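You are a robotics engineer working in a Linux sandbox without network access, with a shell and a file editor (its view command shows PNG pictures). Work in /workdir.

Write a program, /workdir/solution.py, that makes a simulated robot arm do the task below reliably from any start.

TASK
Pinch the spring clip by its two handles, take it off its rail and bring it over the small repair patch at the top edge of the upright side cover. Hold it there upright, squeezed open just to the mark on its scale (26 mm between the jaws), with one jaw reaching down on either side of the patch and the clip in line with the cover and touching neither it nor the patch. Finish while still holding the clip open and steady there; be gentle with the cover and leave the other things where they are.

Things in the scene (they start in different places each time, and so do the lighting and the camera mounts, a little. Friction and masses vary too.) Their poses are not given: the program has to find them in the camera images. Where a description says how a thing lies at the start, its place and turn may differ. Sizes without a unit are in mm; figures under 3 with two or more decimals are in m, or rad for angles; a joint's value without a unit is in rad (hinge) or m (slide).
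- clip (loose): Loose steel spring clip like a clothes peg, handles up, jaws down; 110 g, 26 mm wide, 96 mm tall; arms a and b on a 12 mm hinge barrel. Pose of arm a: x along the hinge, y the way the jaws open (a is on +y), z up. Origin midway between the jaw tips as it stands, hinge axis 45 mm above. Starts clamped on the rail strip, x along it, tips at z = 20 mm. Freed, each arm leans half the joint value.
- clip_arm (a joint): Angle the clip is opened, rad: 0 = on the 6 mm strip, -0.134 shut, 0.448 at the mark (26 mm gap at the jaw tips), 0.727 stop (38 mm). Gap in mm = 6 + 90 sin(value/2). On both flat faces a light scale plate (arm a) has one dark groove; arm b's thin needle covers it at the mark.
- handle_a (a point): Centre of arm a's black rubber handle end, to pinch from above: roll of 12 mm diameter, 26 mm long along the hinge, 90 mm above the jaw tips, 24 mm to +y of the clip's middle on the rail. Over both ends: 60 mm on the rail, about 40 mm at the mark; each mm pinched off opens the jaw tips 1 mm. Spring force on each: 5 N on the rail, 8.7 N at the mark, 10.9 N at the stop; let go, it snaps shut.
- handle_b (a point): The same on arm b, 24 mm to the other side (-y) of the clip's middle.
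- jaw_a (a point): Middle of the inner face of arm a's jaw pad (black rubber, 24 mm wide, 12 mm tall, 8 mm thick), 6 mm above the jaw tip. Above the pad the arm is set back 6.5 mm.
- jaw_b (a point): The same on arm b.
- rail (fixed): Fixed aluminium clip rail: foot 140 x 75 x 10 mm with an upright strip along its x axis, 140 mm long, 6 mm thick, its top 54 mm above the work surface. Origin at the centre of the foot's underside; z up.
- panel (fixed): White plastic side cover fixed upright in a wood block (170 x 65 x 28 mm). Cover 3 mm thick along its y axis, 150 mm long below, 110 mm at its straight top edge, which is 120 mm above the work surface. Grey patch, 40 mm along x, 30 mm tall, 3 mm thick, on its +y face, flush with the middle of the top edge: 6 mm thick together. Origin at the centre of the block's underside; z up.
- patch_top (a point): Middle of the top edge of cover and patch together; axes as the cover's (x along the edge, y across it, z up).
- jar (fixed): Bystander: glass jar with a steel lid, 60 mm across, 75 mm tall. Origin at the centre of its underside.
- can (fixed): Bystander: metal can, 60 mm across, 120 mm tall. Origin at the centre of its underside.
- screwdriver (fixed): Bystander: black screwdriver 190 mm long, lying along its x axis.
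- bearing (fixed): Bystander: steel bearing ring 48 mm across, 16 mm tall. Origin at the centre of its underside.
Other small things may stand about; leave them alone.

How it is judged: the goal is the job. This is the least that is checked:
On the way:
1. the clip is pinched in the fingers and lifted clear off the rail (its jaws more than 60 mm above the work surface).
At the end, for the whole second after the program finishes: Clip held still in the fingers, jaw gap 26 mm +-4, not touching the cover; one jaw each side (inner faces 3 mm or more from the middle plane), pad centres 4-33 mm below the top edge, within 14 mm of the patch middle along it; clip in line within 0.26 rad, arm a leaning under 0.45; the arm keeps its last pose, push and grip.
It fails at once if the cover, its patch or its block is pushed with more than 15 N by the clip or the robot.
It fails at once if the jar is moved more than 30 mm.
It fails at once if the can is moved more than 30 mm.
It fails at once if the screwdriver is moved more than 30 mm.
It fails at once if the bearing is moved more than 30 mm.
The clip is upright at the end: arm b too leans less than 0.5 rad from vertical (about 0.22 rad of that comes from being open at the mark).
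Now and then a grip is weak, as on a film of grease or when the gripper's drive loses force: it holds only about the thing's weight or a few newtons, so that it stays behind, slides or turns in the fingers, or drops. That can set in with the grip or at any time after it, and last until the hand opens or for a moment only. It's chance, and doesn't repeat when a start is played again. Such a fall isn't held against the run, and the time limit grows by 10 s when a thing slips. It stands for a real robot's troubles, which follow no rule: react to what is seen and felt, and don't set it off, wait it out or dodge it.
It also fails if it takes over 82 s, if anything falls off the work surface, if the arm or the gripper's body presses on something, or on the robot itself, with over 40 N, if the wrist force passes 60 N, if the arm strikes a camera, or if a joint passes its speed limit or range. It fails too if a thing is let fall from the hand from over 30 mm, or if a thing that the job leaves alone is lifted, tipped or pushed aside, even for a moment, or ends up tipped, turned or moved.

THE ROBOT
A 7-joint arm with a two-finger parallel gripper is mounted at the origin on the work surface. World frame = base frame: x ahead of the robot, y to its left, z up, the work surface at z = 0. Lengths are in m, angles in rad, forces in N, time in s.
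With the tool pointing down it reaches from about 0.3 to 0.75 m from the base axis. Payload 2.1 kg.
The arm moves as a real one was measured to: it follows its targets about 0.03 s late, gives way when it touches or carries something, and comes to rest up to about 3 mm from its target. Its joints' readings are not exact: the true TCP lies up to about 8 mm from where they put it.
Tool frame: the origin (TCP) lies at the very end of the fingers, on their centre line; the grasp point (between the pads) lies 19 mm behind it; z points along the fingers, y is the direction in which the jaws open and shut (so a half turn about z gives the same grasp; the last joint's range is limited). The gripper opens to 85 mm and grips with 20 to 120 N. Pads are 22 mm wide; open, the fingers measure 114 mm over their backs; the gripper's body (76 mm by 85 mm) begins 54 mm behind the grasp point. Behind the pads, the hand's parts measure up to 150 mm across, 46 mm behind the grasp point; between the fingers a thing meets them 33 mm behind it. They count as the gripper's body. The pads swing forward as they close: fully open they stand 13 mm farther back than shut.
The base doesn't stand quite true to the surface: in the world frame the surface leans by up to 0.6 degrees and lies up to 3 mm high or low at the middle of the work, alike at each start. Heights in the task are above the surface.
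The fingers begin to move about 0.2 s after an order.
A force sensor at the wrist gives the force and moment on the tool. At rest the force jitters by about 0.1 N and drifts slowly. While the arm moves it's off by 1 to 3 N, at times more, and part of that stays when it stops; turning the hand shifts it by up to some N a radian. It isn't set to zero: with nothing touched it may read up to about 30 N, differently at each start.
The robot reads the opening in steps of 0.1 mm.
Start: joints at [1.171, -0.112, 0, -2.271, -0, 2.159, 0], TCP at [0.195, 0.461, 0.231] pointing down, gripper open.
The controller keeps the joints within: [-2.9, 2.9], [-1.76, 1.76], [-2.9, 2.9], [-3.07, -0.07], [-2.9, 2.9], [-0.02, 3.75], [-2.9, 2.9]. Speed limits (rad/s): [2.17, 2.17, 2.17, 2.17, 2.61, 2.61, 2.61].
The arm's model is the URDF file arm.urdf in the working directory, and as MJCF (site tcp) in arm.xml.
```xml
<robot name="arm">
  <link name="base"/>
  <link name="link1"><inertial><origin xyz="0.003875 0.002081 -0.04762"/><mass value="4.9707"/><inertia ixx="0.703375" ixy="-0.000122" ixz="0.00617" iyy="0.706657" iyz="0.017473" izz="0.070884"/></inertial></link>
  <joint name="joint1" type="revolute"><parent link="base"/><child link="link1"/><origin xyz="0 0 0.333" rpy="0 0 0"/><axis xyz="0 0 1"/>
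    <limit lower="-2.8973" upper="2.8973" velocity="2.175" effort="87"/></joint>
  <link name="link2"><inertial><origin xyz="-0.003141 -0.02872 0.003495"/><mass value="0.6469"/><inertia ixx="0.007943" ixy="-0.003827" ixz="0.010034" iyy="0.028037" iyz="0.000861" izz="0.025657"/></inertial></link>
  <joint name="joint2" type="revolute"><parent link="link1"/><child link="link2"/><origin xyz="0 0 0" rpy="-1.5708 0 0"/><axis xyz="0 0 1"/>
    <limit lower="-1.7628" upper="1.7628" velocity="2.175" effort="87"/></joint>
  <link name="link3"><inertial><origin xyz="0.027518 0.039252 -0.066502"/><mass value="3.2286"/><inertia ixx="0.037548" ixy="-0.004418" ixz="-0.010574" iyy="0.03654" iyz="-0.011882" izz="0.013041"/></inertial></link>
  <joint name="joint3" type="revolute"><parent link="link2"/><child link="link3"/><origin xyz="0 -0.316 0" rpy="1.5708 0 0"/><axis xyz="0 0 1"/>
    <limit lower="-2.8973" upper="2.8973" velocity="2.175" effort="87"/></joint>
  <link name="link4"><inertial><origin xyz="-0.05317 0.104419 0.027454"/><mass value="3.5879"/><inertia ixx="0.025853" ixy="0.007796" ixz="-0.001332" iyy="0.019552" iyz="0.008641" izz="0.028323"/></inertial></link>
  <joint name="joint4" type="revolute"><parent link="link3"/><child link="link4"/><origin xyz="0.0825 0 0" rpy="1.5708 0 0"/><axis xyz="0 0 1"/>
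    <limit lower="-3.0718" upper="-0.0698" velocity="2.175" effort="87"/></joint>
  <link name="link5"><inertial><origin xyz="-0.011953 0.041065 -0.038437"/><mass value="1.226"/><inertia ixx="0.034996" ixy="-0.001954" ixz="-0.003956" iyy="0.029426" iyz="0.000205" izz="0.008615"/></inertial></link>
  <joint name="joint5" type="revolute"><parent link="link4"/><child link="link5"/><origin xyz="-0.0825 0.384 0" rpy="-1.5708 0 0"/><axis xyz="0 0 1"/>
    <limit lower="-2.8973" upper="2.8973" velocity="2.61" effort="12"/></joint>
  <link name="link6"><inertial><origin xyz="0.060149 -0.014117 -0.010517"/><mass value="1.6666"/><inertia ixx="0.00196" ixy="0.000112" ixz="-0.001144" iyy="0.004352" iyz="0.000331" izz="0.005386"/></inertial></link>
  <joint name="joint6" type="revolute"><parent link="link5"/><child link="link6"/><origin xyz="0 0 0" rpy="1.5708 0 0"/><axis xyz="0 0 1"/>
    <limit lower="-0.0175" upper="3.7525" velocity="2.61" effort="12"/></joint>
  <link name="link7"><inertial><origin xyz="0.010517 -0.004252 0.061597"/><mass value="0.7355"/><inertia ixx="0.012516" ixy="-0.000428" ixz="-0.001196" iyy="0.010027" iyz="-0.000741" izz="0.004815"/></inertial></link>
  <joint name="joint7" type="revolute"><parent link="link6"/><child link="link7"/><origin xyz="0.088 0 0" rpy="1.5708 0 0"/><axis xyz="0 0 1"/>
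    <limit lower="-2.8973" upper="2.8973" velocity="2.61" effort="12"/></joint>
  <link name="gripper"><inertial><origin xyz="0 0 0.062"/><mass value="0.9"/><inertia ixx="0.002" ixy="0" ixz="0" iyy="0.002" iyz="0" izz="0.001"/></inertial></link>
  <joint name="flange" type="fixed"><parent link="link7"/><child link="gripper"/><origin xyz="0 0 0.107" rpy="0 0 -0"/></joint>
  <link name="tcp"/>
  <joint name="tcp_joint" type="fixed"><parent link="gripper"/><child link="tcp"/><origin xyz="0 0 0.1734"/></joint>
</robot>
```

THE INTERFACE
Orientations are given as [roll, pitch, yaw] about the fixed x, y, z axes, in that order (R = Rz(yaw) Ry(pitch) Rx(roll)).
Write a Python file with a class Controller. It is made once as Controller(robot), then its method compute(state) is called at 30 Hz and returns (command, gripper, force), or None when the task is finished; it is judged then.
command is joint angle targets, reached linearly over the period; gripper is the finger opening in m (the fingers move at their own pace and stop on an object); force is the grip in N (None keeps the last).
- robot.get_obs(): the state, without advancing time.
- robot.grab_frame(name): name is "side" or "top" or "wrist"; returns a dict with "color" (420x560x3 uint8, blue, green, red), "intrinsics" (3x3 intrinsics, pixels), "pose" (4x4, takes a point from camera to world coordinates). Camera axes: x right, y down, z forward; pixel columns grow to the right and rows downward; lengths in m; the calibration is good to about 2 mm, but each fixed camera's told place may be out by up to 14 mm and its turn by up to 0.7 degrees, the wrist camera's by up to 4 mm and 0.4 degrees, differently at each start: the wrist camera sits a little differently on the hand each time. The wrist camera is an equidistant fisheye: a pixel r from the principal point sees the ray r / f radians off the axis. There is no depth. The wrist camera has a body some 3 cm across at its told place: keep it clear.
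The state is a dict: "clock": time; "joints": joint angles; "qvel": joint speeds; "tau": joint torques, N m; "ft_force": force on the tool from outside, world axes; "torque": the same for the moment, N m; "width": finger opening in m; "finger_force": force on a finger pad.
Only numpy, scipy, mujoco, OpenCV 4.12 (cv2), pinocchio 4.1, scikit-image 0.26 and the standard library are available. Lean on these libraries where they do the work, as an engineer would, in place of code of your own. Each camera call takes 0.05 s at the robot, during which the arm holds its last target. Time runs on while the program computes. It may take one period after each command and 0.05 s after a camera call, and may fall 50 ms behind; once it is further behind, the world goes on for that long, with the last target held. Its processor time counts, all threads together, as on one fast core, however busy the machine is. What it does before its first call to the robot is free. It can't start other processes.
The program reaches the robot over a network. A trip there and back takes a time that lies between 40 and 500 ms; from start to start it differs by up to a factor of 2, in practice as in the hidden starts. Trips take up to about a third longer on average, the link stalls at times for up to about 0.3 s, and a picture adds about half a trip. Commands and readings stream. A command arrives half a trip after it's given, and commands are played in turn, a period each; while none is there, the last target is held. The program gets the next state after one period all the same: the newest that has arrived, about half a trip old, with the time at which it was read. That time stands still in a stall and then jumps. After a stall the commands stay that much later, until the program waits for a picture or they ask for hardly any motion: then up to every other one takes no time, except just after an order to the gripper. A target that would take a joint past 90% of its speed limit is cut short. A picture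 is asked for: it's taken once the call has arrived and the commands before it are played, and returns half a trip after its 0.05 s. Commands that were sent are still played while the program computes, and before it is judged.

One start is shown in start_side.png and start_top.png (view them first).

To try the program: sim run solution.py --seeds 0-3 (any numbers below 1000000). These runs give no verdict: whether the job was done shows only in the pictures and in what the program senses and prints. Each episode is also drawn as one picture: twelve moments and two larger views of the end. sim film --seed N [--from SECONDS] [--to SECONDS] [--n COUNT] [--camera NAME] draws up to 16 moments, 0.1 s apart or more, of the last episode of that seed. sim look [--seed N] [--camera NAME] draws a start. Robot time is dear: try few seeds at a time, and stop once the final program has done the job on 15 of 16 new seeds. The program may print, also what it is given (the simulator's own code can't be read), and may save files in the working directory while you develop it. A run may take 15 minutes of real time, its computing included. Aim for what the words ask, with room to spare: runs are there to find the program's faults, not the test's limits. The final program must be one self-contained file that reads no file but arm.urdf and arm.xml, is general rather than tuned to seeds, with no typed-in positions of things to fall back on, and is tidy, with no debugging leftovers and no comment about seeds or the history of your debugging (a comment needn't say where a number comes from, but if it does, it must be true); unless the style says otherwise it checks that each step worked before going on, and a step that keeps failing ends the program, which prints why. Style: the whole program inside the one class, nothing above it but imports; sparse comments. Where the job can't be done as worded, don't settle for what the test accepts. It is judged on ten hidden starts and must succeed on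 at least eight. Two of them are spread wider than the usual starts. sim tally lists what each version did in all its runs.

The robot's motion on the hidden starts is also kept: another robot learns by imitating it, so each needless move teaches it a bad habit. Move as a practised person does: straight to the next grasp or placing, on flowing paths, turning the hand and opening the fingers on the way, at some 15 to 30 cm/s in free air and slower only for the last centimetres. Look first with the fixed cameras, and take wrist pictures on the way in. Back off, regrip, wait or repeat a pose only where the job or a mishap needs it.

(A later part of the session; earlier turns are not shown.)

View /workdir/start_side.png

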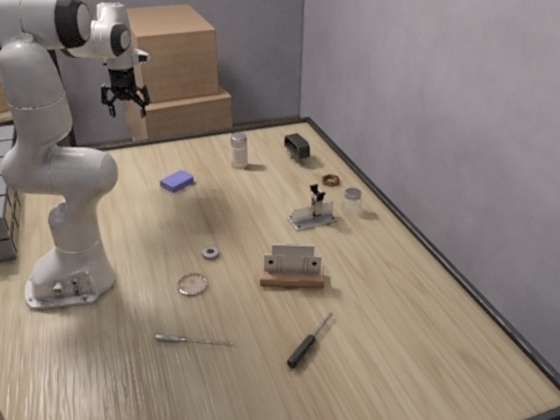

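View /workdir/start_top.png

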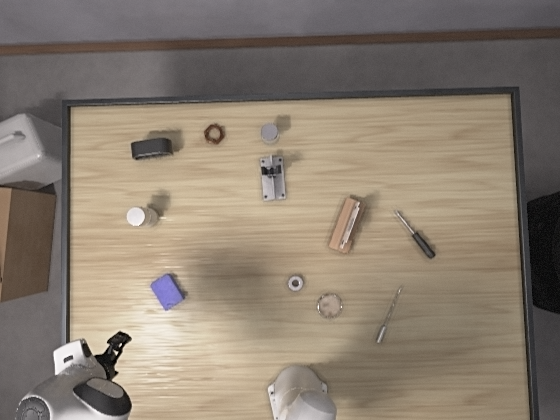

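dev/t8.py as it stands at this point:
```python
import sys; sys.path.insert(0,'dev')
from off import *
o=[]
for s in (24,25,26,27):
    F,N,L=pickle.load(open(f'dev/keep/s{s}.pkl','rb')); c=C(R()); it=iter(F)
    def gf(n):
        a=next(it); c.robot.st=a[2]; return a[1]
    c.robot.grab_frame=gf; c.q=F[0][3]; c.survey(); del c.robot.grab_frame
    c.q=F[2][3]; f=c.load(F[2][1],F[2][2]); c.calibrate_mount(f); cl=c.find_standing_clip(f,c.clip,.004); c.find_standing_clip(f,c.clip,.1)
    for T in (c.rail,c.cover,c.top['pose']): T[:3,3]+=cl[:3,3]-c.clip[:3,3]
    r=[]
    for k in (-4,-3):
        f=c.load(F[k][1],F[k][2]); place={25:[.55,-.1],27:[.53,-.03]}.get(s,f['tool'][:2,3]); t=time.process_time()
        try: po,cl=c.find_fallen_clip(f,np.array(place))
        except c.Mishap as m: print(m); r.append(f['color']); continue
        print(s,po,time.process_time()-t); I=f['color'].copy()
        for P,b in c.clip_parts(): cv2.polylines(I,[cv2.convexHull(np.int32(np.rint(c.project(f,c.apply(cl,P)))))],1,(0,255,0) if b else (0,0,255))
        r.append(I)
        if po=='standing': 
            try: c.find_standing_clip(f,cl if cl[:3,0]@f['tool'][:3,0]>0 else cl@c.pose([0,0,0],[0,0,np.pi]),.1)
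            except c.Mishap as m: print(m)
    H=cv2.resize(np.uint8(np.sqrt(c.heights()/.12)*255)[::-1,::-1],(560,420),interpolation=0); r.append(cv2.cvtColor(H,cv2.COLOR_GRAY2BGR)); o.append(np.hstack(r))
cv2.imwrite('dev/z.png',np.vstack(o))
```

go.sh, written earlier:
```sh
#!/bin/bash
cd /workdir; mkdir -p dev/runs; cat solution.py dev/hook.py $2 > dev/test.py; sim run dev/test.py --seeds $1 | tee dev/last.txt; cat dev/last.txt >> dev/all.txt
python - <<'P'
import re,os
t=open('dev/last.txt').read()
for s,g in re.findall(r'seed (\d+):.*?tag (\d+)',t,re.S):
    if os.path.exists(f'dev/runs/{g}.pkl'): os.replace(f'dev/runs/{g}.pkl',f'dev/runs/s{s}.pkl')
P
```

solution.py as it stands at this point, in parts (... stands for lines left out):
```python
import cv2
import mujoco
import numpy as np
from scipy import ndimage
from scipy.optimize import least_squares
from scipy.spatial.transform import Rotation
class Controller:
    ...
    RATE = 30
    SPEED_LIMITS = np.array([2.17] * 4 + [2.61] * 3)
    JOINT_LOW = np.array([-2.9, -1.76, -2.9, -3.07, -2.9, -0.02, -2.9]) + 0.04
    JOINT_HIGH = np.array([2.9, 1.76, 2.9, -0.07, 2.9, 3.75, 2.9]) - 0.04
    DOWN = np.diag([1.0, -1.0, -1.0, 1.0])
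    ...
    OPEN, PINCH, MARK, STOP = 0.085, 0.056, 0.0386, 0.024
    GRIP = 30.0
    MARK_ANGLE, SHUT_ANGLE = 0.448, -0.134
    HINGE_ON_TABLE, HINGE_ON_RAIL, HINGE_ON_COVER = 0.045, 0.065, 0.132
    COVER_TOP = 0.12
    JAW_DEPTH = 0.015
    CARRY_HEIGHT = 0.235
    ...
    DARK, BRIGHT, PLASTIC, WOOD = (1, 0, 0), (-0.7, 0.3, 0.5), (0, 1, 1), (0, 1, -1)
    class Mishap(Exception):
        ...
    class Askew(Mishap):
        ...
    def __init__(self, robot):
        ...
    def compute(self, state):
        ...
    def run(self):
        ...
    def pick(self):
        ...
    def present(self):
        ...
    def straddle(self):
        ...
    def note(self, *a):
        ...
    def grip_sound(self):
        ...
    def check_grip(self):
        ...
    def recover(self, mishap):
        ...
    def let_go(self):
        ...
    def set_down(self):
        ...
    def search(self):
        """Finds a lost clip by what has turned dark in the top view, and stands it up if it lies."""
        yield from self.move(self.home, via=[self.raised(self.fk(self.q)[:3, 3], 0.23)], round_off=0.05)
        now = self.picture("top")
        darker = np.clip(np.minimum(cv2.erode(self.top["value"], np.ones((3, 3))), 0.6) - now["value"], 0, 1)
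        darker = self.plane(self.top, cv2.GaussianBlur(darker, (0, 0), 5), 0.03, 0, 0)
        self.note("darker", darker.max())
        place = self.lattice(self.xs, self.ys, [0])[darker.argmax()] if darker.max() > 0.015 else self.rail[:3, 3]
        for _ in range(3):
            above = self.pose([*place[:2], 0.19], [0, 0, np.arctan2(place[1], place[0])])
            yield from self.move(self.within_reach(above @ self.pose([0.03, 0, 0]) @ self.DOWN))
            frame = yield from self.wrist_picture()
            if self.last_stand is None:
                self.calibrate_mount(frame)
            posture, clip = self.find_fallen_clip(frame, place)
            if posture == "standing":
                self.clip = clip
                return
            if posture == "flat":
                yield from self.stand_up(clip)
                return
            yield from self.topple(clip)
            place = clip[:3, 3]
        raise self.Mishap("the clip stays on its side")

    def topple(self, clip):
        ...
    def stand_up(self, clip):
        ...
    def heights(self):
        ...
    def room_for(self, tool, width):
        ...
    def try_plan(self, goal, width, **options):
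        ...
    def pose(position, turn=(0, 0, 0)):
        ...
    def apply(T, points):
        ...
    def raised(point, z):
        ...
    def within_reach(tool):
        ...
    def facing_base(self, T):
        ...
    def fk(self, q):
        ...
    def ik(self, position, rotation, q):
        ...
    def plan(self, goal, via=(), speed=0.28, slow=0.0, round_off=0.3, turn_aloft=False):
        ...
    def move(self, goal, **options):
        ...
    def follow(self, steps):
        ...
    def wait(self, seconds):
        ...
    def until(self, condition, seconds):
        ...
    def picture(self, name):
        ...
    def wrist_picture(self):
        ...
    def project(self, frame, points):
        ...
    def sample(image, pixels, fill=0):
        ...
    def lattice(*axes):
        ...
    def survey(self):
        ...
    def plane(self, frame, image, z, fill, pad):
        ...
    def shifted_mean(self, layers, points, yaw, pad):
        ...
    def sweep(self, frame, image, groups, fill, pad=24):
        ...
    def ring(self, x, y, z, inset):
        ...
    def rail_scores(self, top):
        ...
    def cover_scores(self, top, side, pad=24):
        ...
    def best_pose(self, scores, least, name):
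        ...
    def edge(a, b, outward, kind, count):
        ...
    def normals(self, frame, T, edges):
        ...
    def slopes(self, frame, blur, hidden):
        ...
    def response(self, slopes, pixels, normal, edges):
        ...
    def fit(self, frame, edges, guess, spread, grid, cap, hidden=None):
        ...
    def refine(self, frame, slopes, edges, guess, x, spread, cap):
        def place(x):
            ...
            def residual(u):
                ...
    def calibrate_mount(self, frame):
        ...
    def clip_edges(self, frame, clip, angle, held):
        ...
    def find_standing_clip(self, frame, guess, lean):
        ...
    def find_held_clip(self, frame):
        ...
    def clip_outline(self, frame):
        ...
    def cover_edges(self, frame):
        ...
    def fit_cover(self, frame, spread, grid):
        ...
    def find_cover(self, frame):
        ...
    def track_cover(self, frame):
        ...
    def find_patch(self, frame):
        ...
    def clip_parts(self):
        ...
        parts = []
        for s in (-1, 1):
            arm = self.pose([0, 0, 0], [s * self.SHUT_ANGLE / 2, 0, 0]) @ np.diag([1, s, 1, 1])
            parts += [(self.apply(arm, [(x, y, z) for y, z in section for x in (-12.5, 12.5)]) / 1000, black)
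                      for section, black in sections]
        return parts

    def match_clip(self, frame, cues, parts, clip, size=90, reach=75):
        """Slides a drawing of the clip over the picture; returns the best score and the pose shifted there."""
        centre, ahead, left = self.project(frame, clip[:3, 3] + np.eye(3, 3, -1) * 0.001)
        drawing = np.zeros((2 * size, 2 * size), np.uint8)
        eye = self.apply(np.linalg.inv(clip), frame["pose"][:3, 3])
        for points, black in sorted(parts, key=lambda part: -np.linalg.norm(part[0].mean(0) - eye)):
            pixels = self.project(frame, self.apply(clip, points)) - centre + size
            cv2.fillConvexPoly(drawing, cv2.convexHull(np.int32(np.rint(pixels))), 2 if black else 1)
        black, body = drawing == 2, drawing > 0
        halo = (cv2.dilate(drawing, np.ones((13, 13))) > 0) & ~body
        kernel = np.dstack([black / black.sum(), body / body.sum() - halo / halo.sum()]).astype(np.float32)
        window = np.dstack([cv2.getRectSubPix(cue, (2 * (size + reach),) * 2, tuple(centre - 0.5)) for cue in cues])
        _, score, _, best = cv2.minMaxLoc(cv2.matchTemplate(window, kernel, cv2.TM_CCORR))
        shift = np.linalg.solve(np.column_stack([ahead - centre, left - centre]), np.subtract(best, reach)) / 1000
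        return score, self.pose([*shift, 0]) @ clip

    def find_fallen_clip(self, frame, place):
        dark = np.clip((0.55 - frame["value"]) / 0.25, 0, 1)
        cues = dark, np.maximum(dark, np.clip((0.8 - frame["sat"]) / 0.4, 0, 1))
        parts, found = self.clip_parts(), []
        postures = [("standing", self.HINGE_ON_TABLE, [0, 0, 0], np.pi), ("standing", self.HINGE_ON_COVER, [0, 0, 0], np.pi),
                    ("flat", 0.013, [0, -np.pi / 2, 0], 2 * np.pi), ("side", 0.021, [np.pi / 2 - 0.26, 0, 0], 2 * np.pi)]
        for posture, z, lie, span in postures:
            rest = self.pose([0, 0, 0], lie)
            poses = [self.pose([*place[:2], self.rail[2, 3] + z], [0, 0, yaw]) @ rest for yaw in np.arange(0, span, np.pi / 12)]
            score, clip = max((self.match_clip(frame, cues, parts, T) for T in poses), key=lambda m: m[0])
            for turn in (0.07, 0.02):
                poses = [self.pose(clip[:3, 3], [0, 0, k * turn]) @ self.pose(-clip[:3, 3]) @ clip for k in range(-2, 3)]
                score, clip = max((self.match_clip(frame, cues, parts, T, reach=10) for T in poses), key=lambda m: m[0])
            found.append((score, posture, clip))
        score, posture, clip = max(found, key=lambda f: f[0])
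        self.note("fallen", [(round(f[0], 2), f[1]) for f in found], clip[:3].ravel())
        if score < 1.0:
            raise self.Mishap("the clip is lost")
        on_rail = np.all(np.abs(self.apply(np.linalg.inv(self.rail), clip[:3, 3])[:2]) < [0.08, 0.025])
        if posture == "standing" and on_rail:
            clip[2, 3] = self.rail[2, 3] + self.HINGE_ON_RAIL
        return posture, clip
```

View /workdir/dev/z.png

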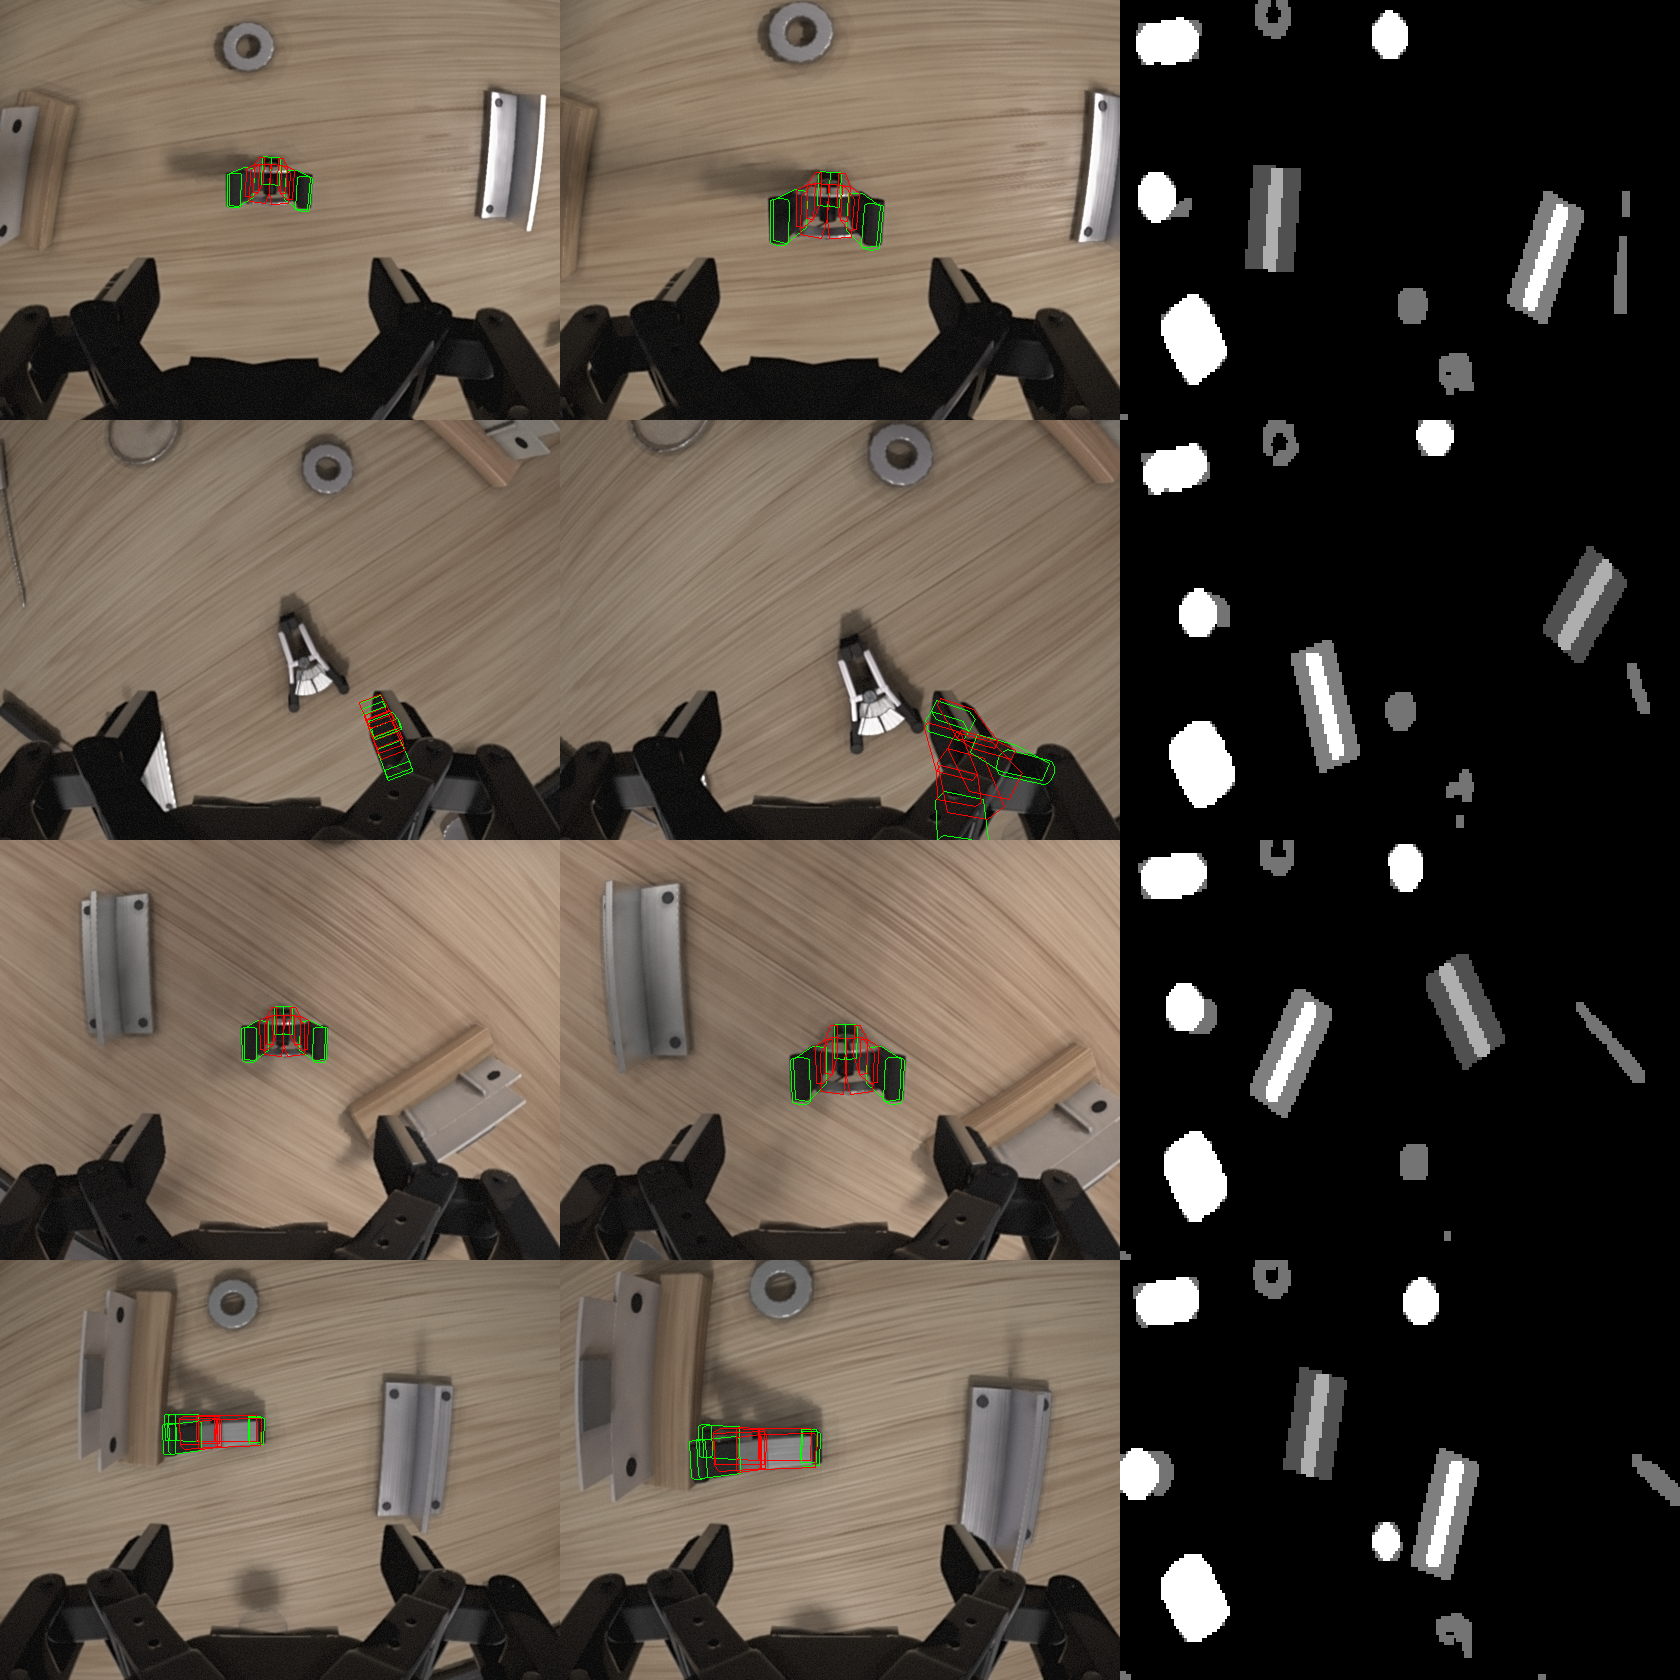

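```bash
cd /workdir; python - <<'E'
s=open('solution.py').read()
s=s.replace("size=90, reach=75","size=66, reach=54")
s=s.replace('''        parts, found = self.clip_parts(), []
''','''        finger_row = int(self.project(frame, self.apply(frame["tool"], [[-0.015, 0.04, -0.013]]))[0, 1])
        for cue in cues:
            cue[finger_row:] = 0
        parts, found = self.clip_parts(), []
''')
s=s.replace("np.arange(0, span, np.pi / 12)","np.arange(0, span, np.pi / 10)")
s=s.replace("kernel = np.dstack([black / black.sum(), body / body.sum() - halo / halo.sum()])","kernel = np.dstack([black / black.sum() - 0.5 * halo / halo.sum(), body / body.sum() - 0.7 * halo / halo.sum()])")
s=s.replace("above @ self.pose([0.03, 0, 0]) @ self.DOWN","above @ self.pose([0.04, 0, 0]) @ self.DOWN")
open('solution.py','w').write(s)
E
python dev/t8.py | grep -E "fallen|^2"
cat > dev/inject.py <<'E'

_B2=Controller
class Controller(_B2):
    MODE,AT=MODE_,AT_
    n=0; on=False; used=False
    def compute(s,st):
        r=super().compute(st)
        if r is None: return r
        if s.holding: s.n+=1
        trig = s.n>=s.AT if s.AT>=0 else (s.holding and s.fk(s.q)[2,3]<.19 and s.n>60)
        if trig and not s.used: s.on=s.used=True; s.k=0; print('INJECT',st['clock'])
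        if s.on:
            s.k+=1
            if s.width>.08: s.on=False
            elif s.MODE=='weak': return r[0],.0645,r[2]
            elif s.MODE=='blip' and s.k<8: return r[0],.062,r[2]
            elif s.MODE=='drop' and s.k<22: return r[0],.075,r[2]
        return r
E
cat > dev/inj.sh <<'E'
sed "s/MODE_/'$2'/; s/AT_/$3/" dev/inject.py > dev/inj_tmp.py; dev/go.sh $1 dev/inj_tmp.py | grep -vE "pads|rail|tag|printed|patch \[|rough| run$"
E
bash dev/inj.sh 28 drop 1; bash dev/inj.sh 29 weak 40; bash dev/inj.sh 30 drop -1; bash dev/inj.sh 31-32 drop 45
```

```text
   fallen [(1.51, 'standing'), (0.75, 'standing'), (0.77, 'flat'), (1.16, 'side')] [-0.988 -0.154  0.     0.495  0.154 -0.988  0.    -0.022  0.     0.     1.     0.043]
24 standing 2.7548945419999997
   fallen [(1.53, 'standing'), (0.88, 'standing'), (0.84, 'flat'), (1.18, 'side')] [-0.985 -0.173  0.     0.494  0.173 -0.985  0.    -0.022  0.     0.     1.     0.043]
24 standing 3.3242077620000003
   fallen [(0.84, 'standing'), (0.53, 'standing'), (0.95, 'flat'), (1.01, 'side')] [-0.     0.257 -0.966  0.549 -1.    -0.     0.    -0.103  0.     0.966  0.257  0.021]
25 side 3.1593331990000006
   fallen [(0.51, 'standing'), (0.12, 'standing'), (0.52, 'flat'), (0.62, 'side')] [-0.563  0.212 -0.799  0.536 -0.826 -0.145  0.544 -0.121  0.     0.966  0.257  0.021]
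   fallen [(1.54, 'standing'), (0.74, 'standing'), (0.83, 'flat'), (1.17, 'side')] [ 0.832 -0.555  0.     0.54   0.555  0.832  0.     0.047  0.     0.     1.     0.046]
26 standing 2.7811310260000006
   fallen [(1.52, 'standing'), (0.84, 'standing'), (0.82, 'flat'), (1.11, 'side')] [ 0.837 -0.547  0.     0.54   0.547  0.837  0.     0.045  0.     0.     1.     0.046]
26 standing 1.9446750470000005
   fallen [(1.14, 'standing'), (0.89, 'standing'), (0.91, 'flat'), (1.67, 'side')] [ 0.957  0.075 -0.28   0.521 -0.29   0.246 -0.925 -0.021  0.     0.966  0.257  0.02 ]
27 side 1.9066609660000005
   fallen [(1.1, 'standing'), (0.62, 'standing'), (0.89, 'flat'), (1.62, 'side')] [ 0.965  0.067 -0.252  0.52  -0.261  0.248 -0.933 -0.023  0.     0.966  0.257  0.02 ]
27 side 2.8249390440000006
seed 28: ran (21.73 s, 0.68 s of it while the program computed)
  peaks (forces smoothed over 0.04 s; joint_speed as a share of its limit): {'wrist_N': 3.77, 'joint_speed': 0.44}
    1.2 cover 1.2716591
    5.5 clip 0.94 [ 17.6 -12.6  -0.6] [-0.    -0.008 -0.021]
    INJECT 8.2417
    Mishap: the grip gave way
    11.8 clip 0.99 [-0.  -0.  21.8] [ 0.    -0.022  0.003]
    17.4 held 0.95 [-2.3 -0.1  1. ] [ 0.005 -0.021  0.004]
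    17.4 cover 0.97 [ 0.3 -1.1  0.6] [-0.003 -0.001 -0.013]
    19.7 held 0.96 [-0.1 -0.1  0.1] [ 0.002 -0.     0.002]
    19.7 cover 0.98 [-0.1 -0.5  0. ] [-0.001 -0.    -0.002]
    19.7 error [-1.274  1.077 -0.743]
    Done: the clip is held open at the mark astride the patch.
    end 19.9 0.038755 8.515290319919586 cpu [0.79, 0.46, 0.08, 0.4, 0.07, 0.75, 0.47]
seed 28 drawn, picture: /workdir/pics/film_33_28.png
seed 29: ran (24.32 s, 0.64 s of it while the program computed)
  peaks (forces smoothed over 0.04 s; joint_speed as a share of its limit): {'wrist_N': 12.35, 'joint_speed': 0.36}
    1.2 cover 1.1654947
    5.0 clip 0.94 [ 7.7 -1.6 -1.5] [-0.001 -0.013 -0.079]
    INJECT 8.875
    Mishap: the grip gave way
    15.2 clip 0.98 [-0.5 -0.  -1.8] [-0.001 -0.025 -0.002]
    20.0 held 0.94 [-3.5 -0.1 -2.4] [-0.009 -0.008  0.   ]
    20.0 cover 0.93 [ 0.4  0.2 -0.6] [ 0.001 -0.001  0.003]
    22.3 held 0.96 [ 0.2 -0.1 -0.3] [-0.     0.001 -0.001]
    22.3 cover 0.85 [-0.1 -0.9  0.1] [-0.001  0.    -0.006]
    22.3 error [ 0.5    0.28  -0.636]
    Done: the clip is held open at the mark astride the patch.
    end 22.5417 0.038755 8.527948558330536 cpu [0.97, 0.55, 0.08, 0.33, 0.58, 0.4]
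seed 29 drawn, picture: /workdir/pics/film_34_29.png
seed 30: ran (24.17 s, 0.83 s of it while the program computed)
  peaks (forces smoothed over 0.04 s; joint_speed as a share of its limit): {'wrist_N': 4.22, 'joint_speed': 0.46}
    1.1 cover 1.2428136
    5.3 clip 0.96 [13.4  2.8 -0.9] [ 0.    -0.012 -0.018]
    11.5 held 0.95 [-3.2  0.1  1.5] [-0.009 -0.027 -0.004]
    11.5 cover 0.94 [ 0.   0.  -0.3] [ 0.002 -0.    -0.003]
    INJECT 12.4917
    Mishap: the grip gave way
    15.9 clip 0.98 [ 1.7  0.1 16.7] [0.001 0.014 0.   ]
    20.0 held 0.97 [-2.   0.1  0.7] [-0.002 -0.012  0.002]
    20.0 cover 0.96 [0.2 0.6 1.3] [ 0.003 -0.     0.   ]
    22.2 held 0.96 [-0.3  0.   0.4] [-0.001 -0.003  0.004]
    22.2 cover 0.96 [ 0.6 -0.4  0.2] [-0.001  0.001 -0.007]
    22.2 error [ 0.185  0.198 -0.24 ]
    Done: the clip is held open at the mark astride the patch.
    end 22.475 0.038755 8.529867231845856 cpu [0.82, 0.55, 0.07, 0.78, 0.41, 0.62, 0.51]
seed 30 drawn, picture: /workdir/pics/film_35_30.png
seed 31: ran (20.77 s, 1.04 s of it while the program computed)
  peaks (forces smoothed over 0.04 s; joint_speed as a share of its limit): {'wrist_N': 5.49, 'joint_speed': 0.61}
    1.2 cover 1.324162
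    4.3 clip 0.92 [-8.4 -0.8 -1.7] [ 0.    -0.014 -0.02 ]
    INJECT 8.3833
    Mishap: the grip gave way
    14.7 darker 0.13913295
    18.5 fallen [(1.05, 'standing'), (0.73, 'standing'), (0.76, 'flat'), (1.61, 'side')] [-0.965 -0.067  0.252  0.687  0.261 -0.248  0.933 -0.048  0.     0.966  0.257  0.019]
    Giving up: there is no room to tip the clip over
    end 17.8 0.084985 0.0 cpu [0.94, 0.63, 0.07, 0.1, 0.12, 2.95]
seed 32: ran (33.39 s, 2.18 s of it while the program computed)
  peaks (forces smoothed over 0.04 s; joint_speed as a share of its limit): {'wrist_N': 3.72, 'joint_speed': 0.62}
    1.3 cover 1.1102326
    4.5 clip 0.91 [  3.  -25.4  -1.1] [-0.002 -0.012 -0.055]
    INJECT 8.6667
    Mishap: the grip gave way
    14.5 darker 0.079246454
    18.4 fallen [(0.86, 'standing'), (0.59, 'standing'), (1.27, 'flat'), (0.92, 'side')] [ 0.     0.203 -0.979  0.432 -0.     0.979  0.203 -0.162  1.     0.     0.     0.012]
    Giving up: there is nowhere to stand the clip
    end 30.9333 0.031395 9.8319411277771 cpu [1.1, 0.66, 0.06, 0.08, 0.12, 3.29, 3.46]
seed 31 drawn, picture: /workdir/pics/film_37_31.png
seed 32 drawn, picture: /workdir/pics/film_37_32.png
```

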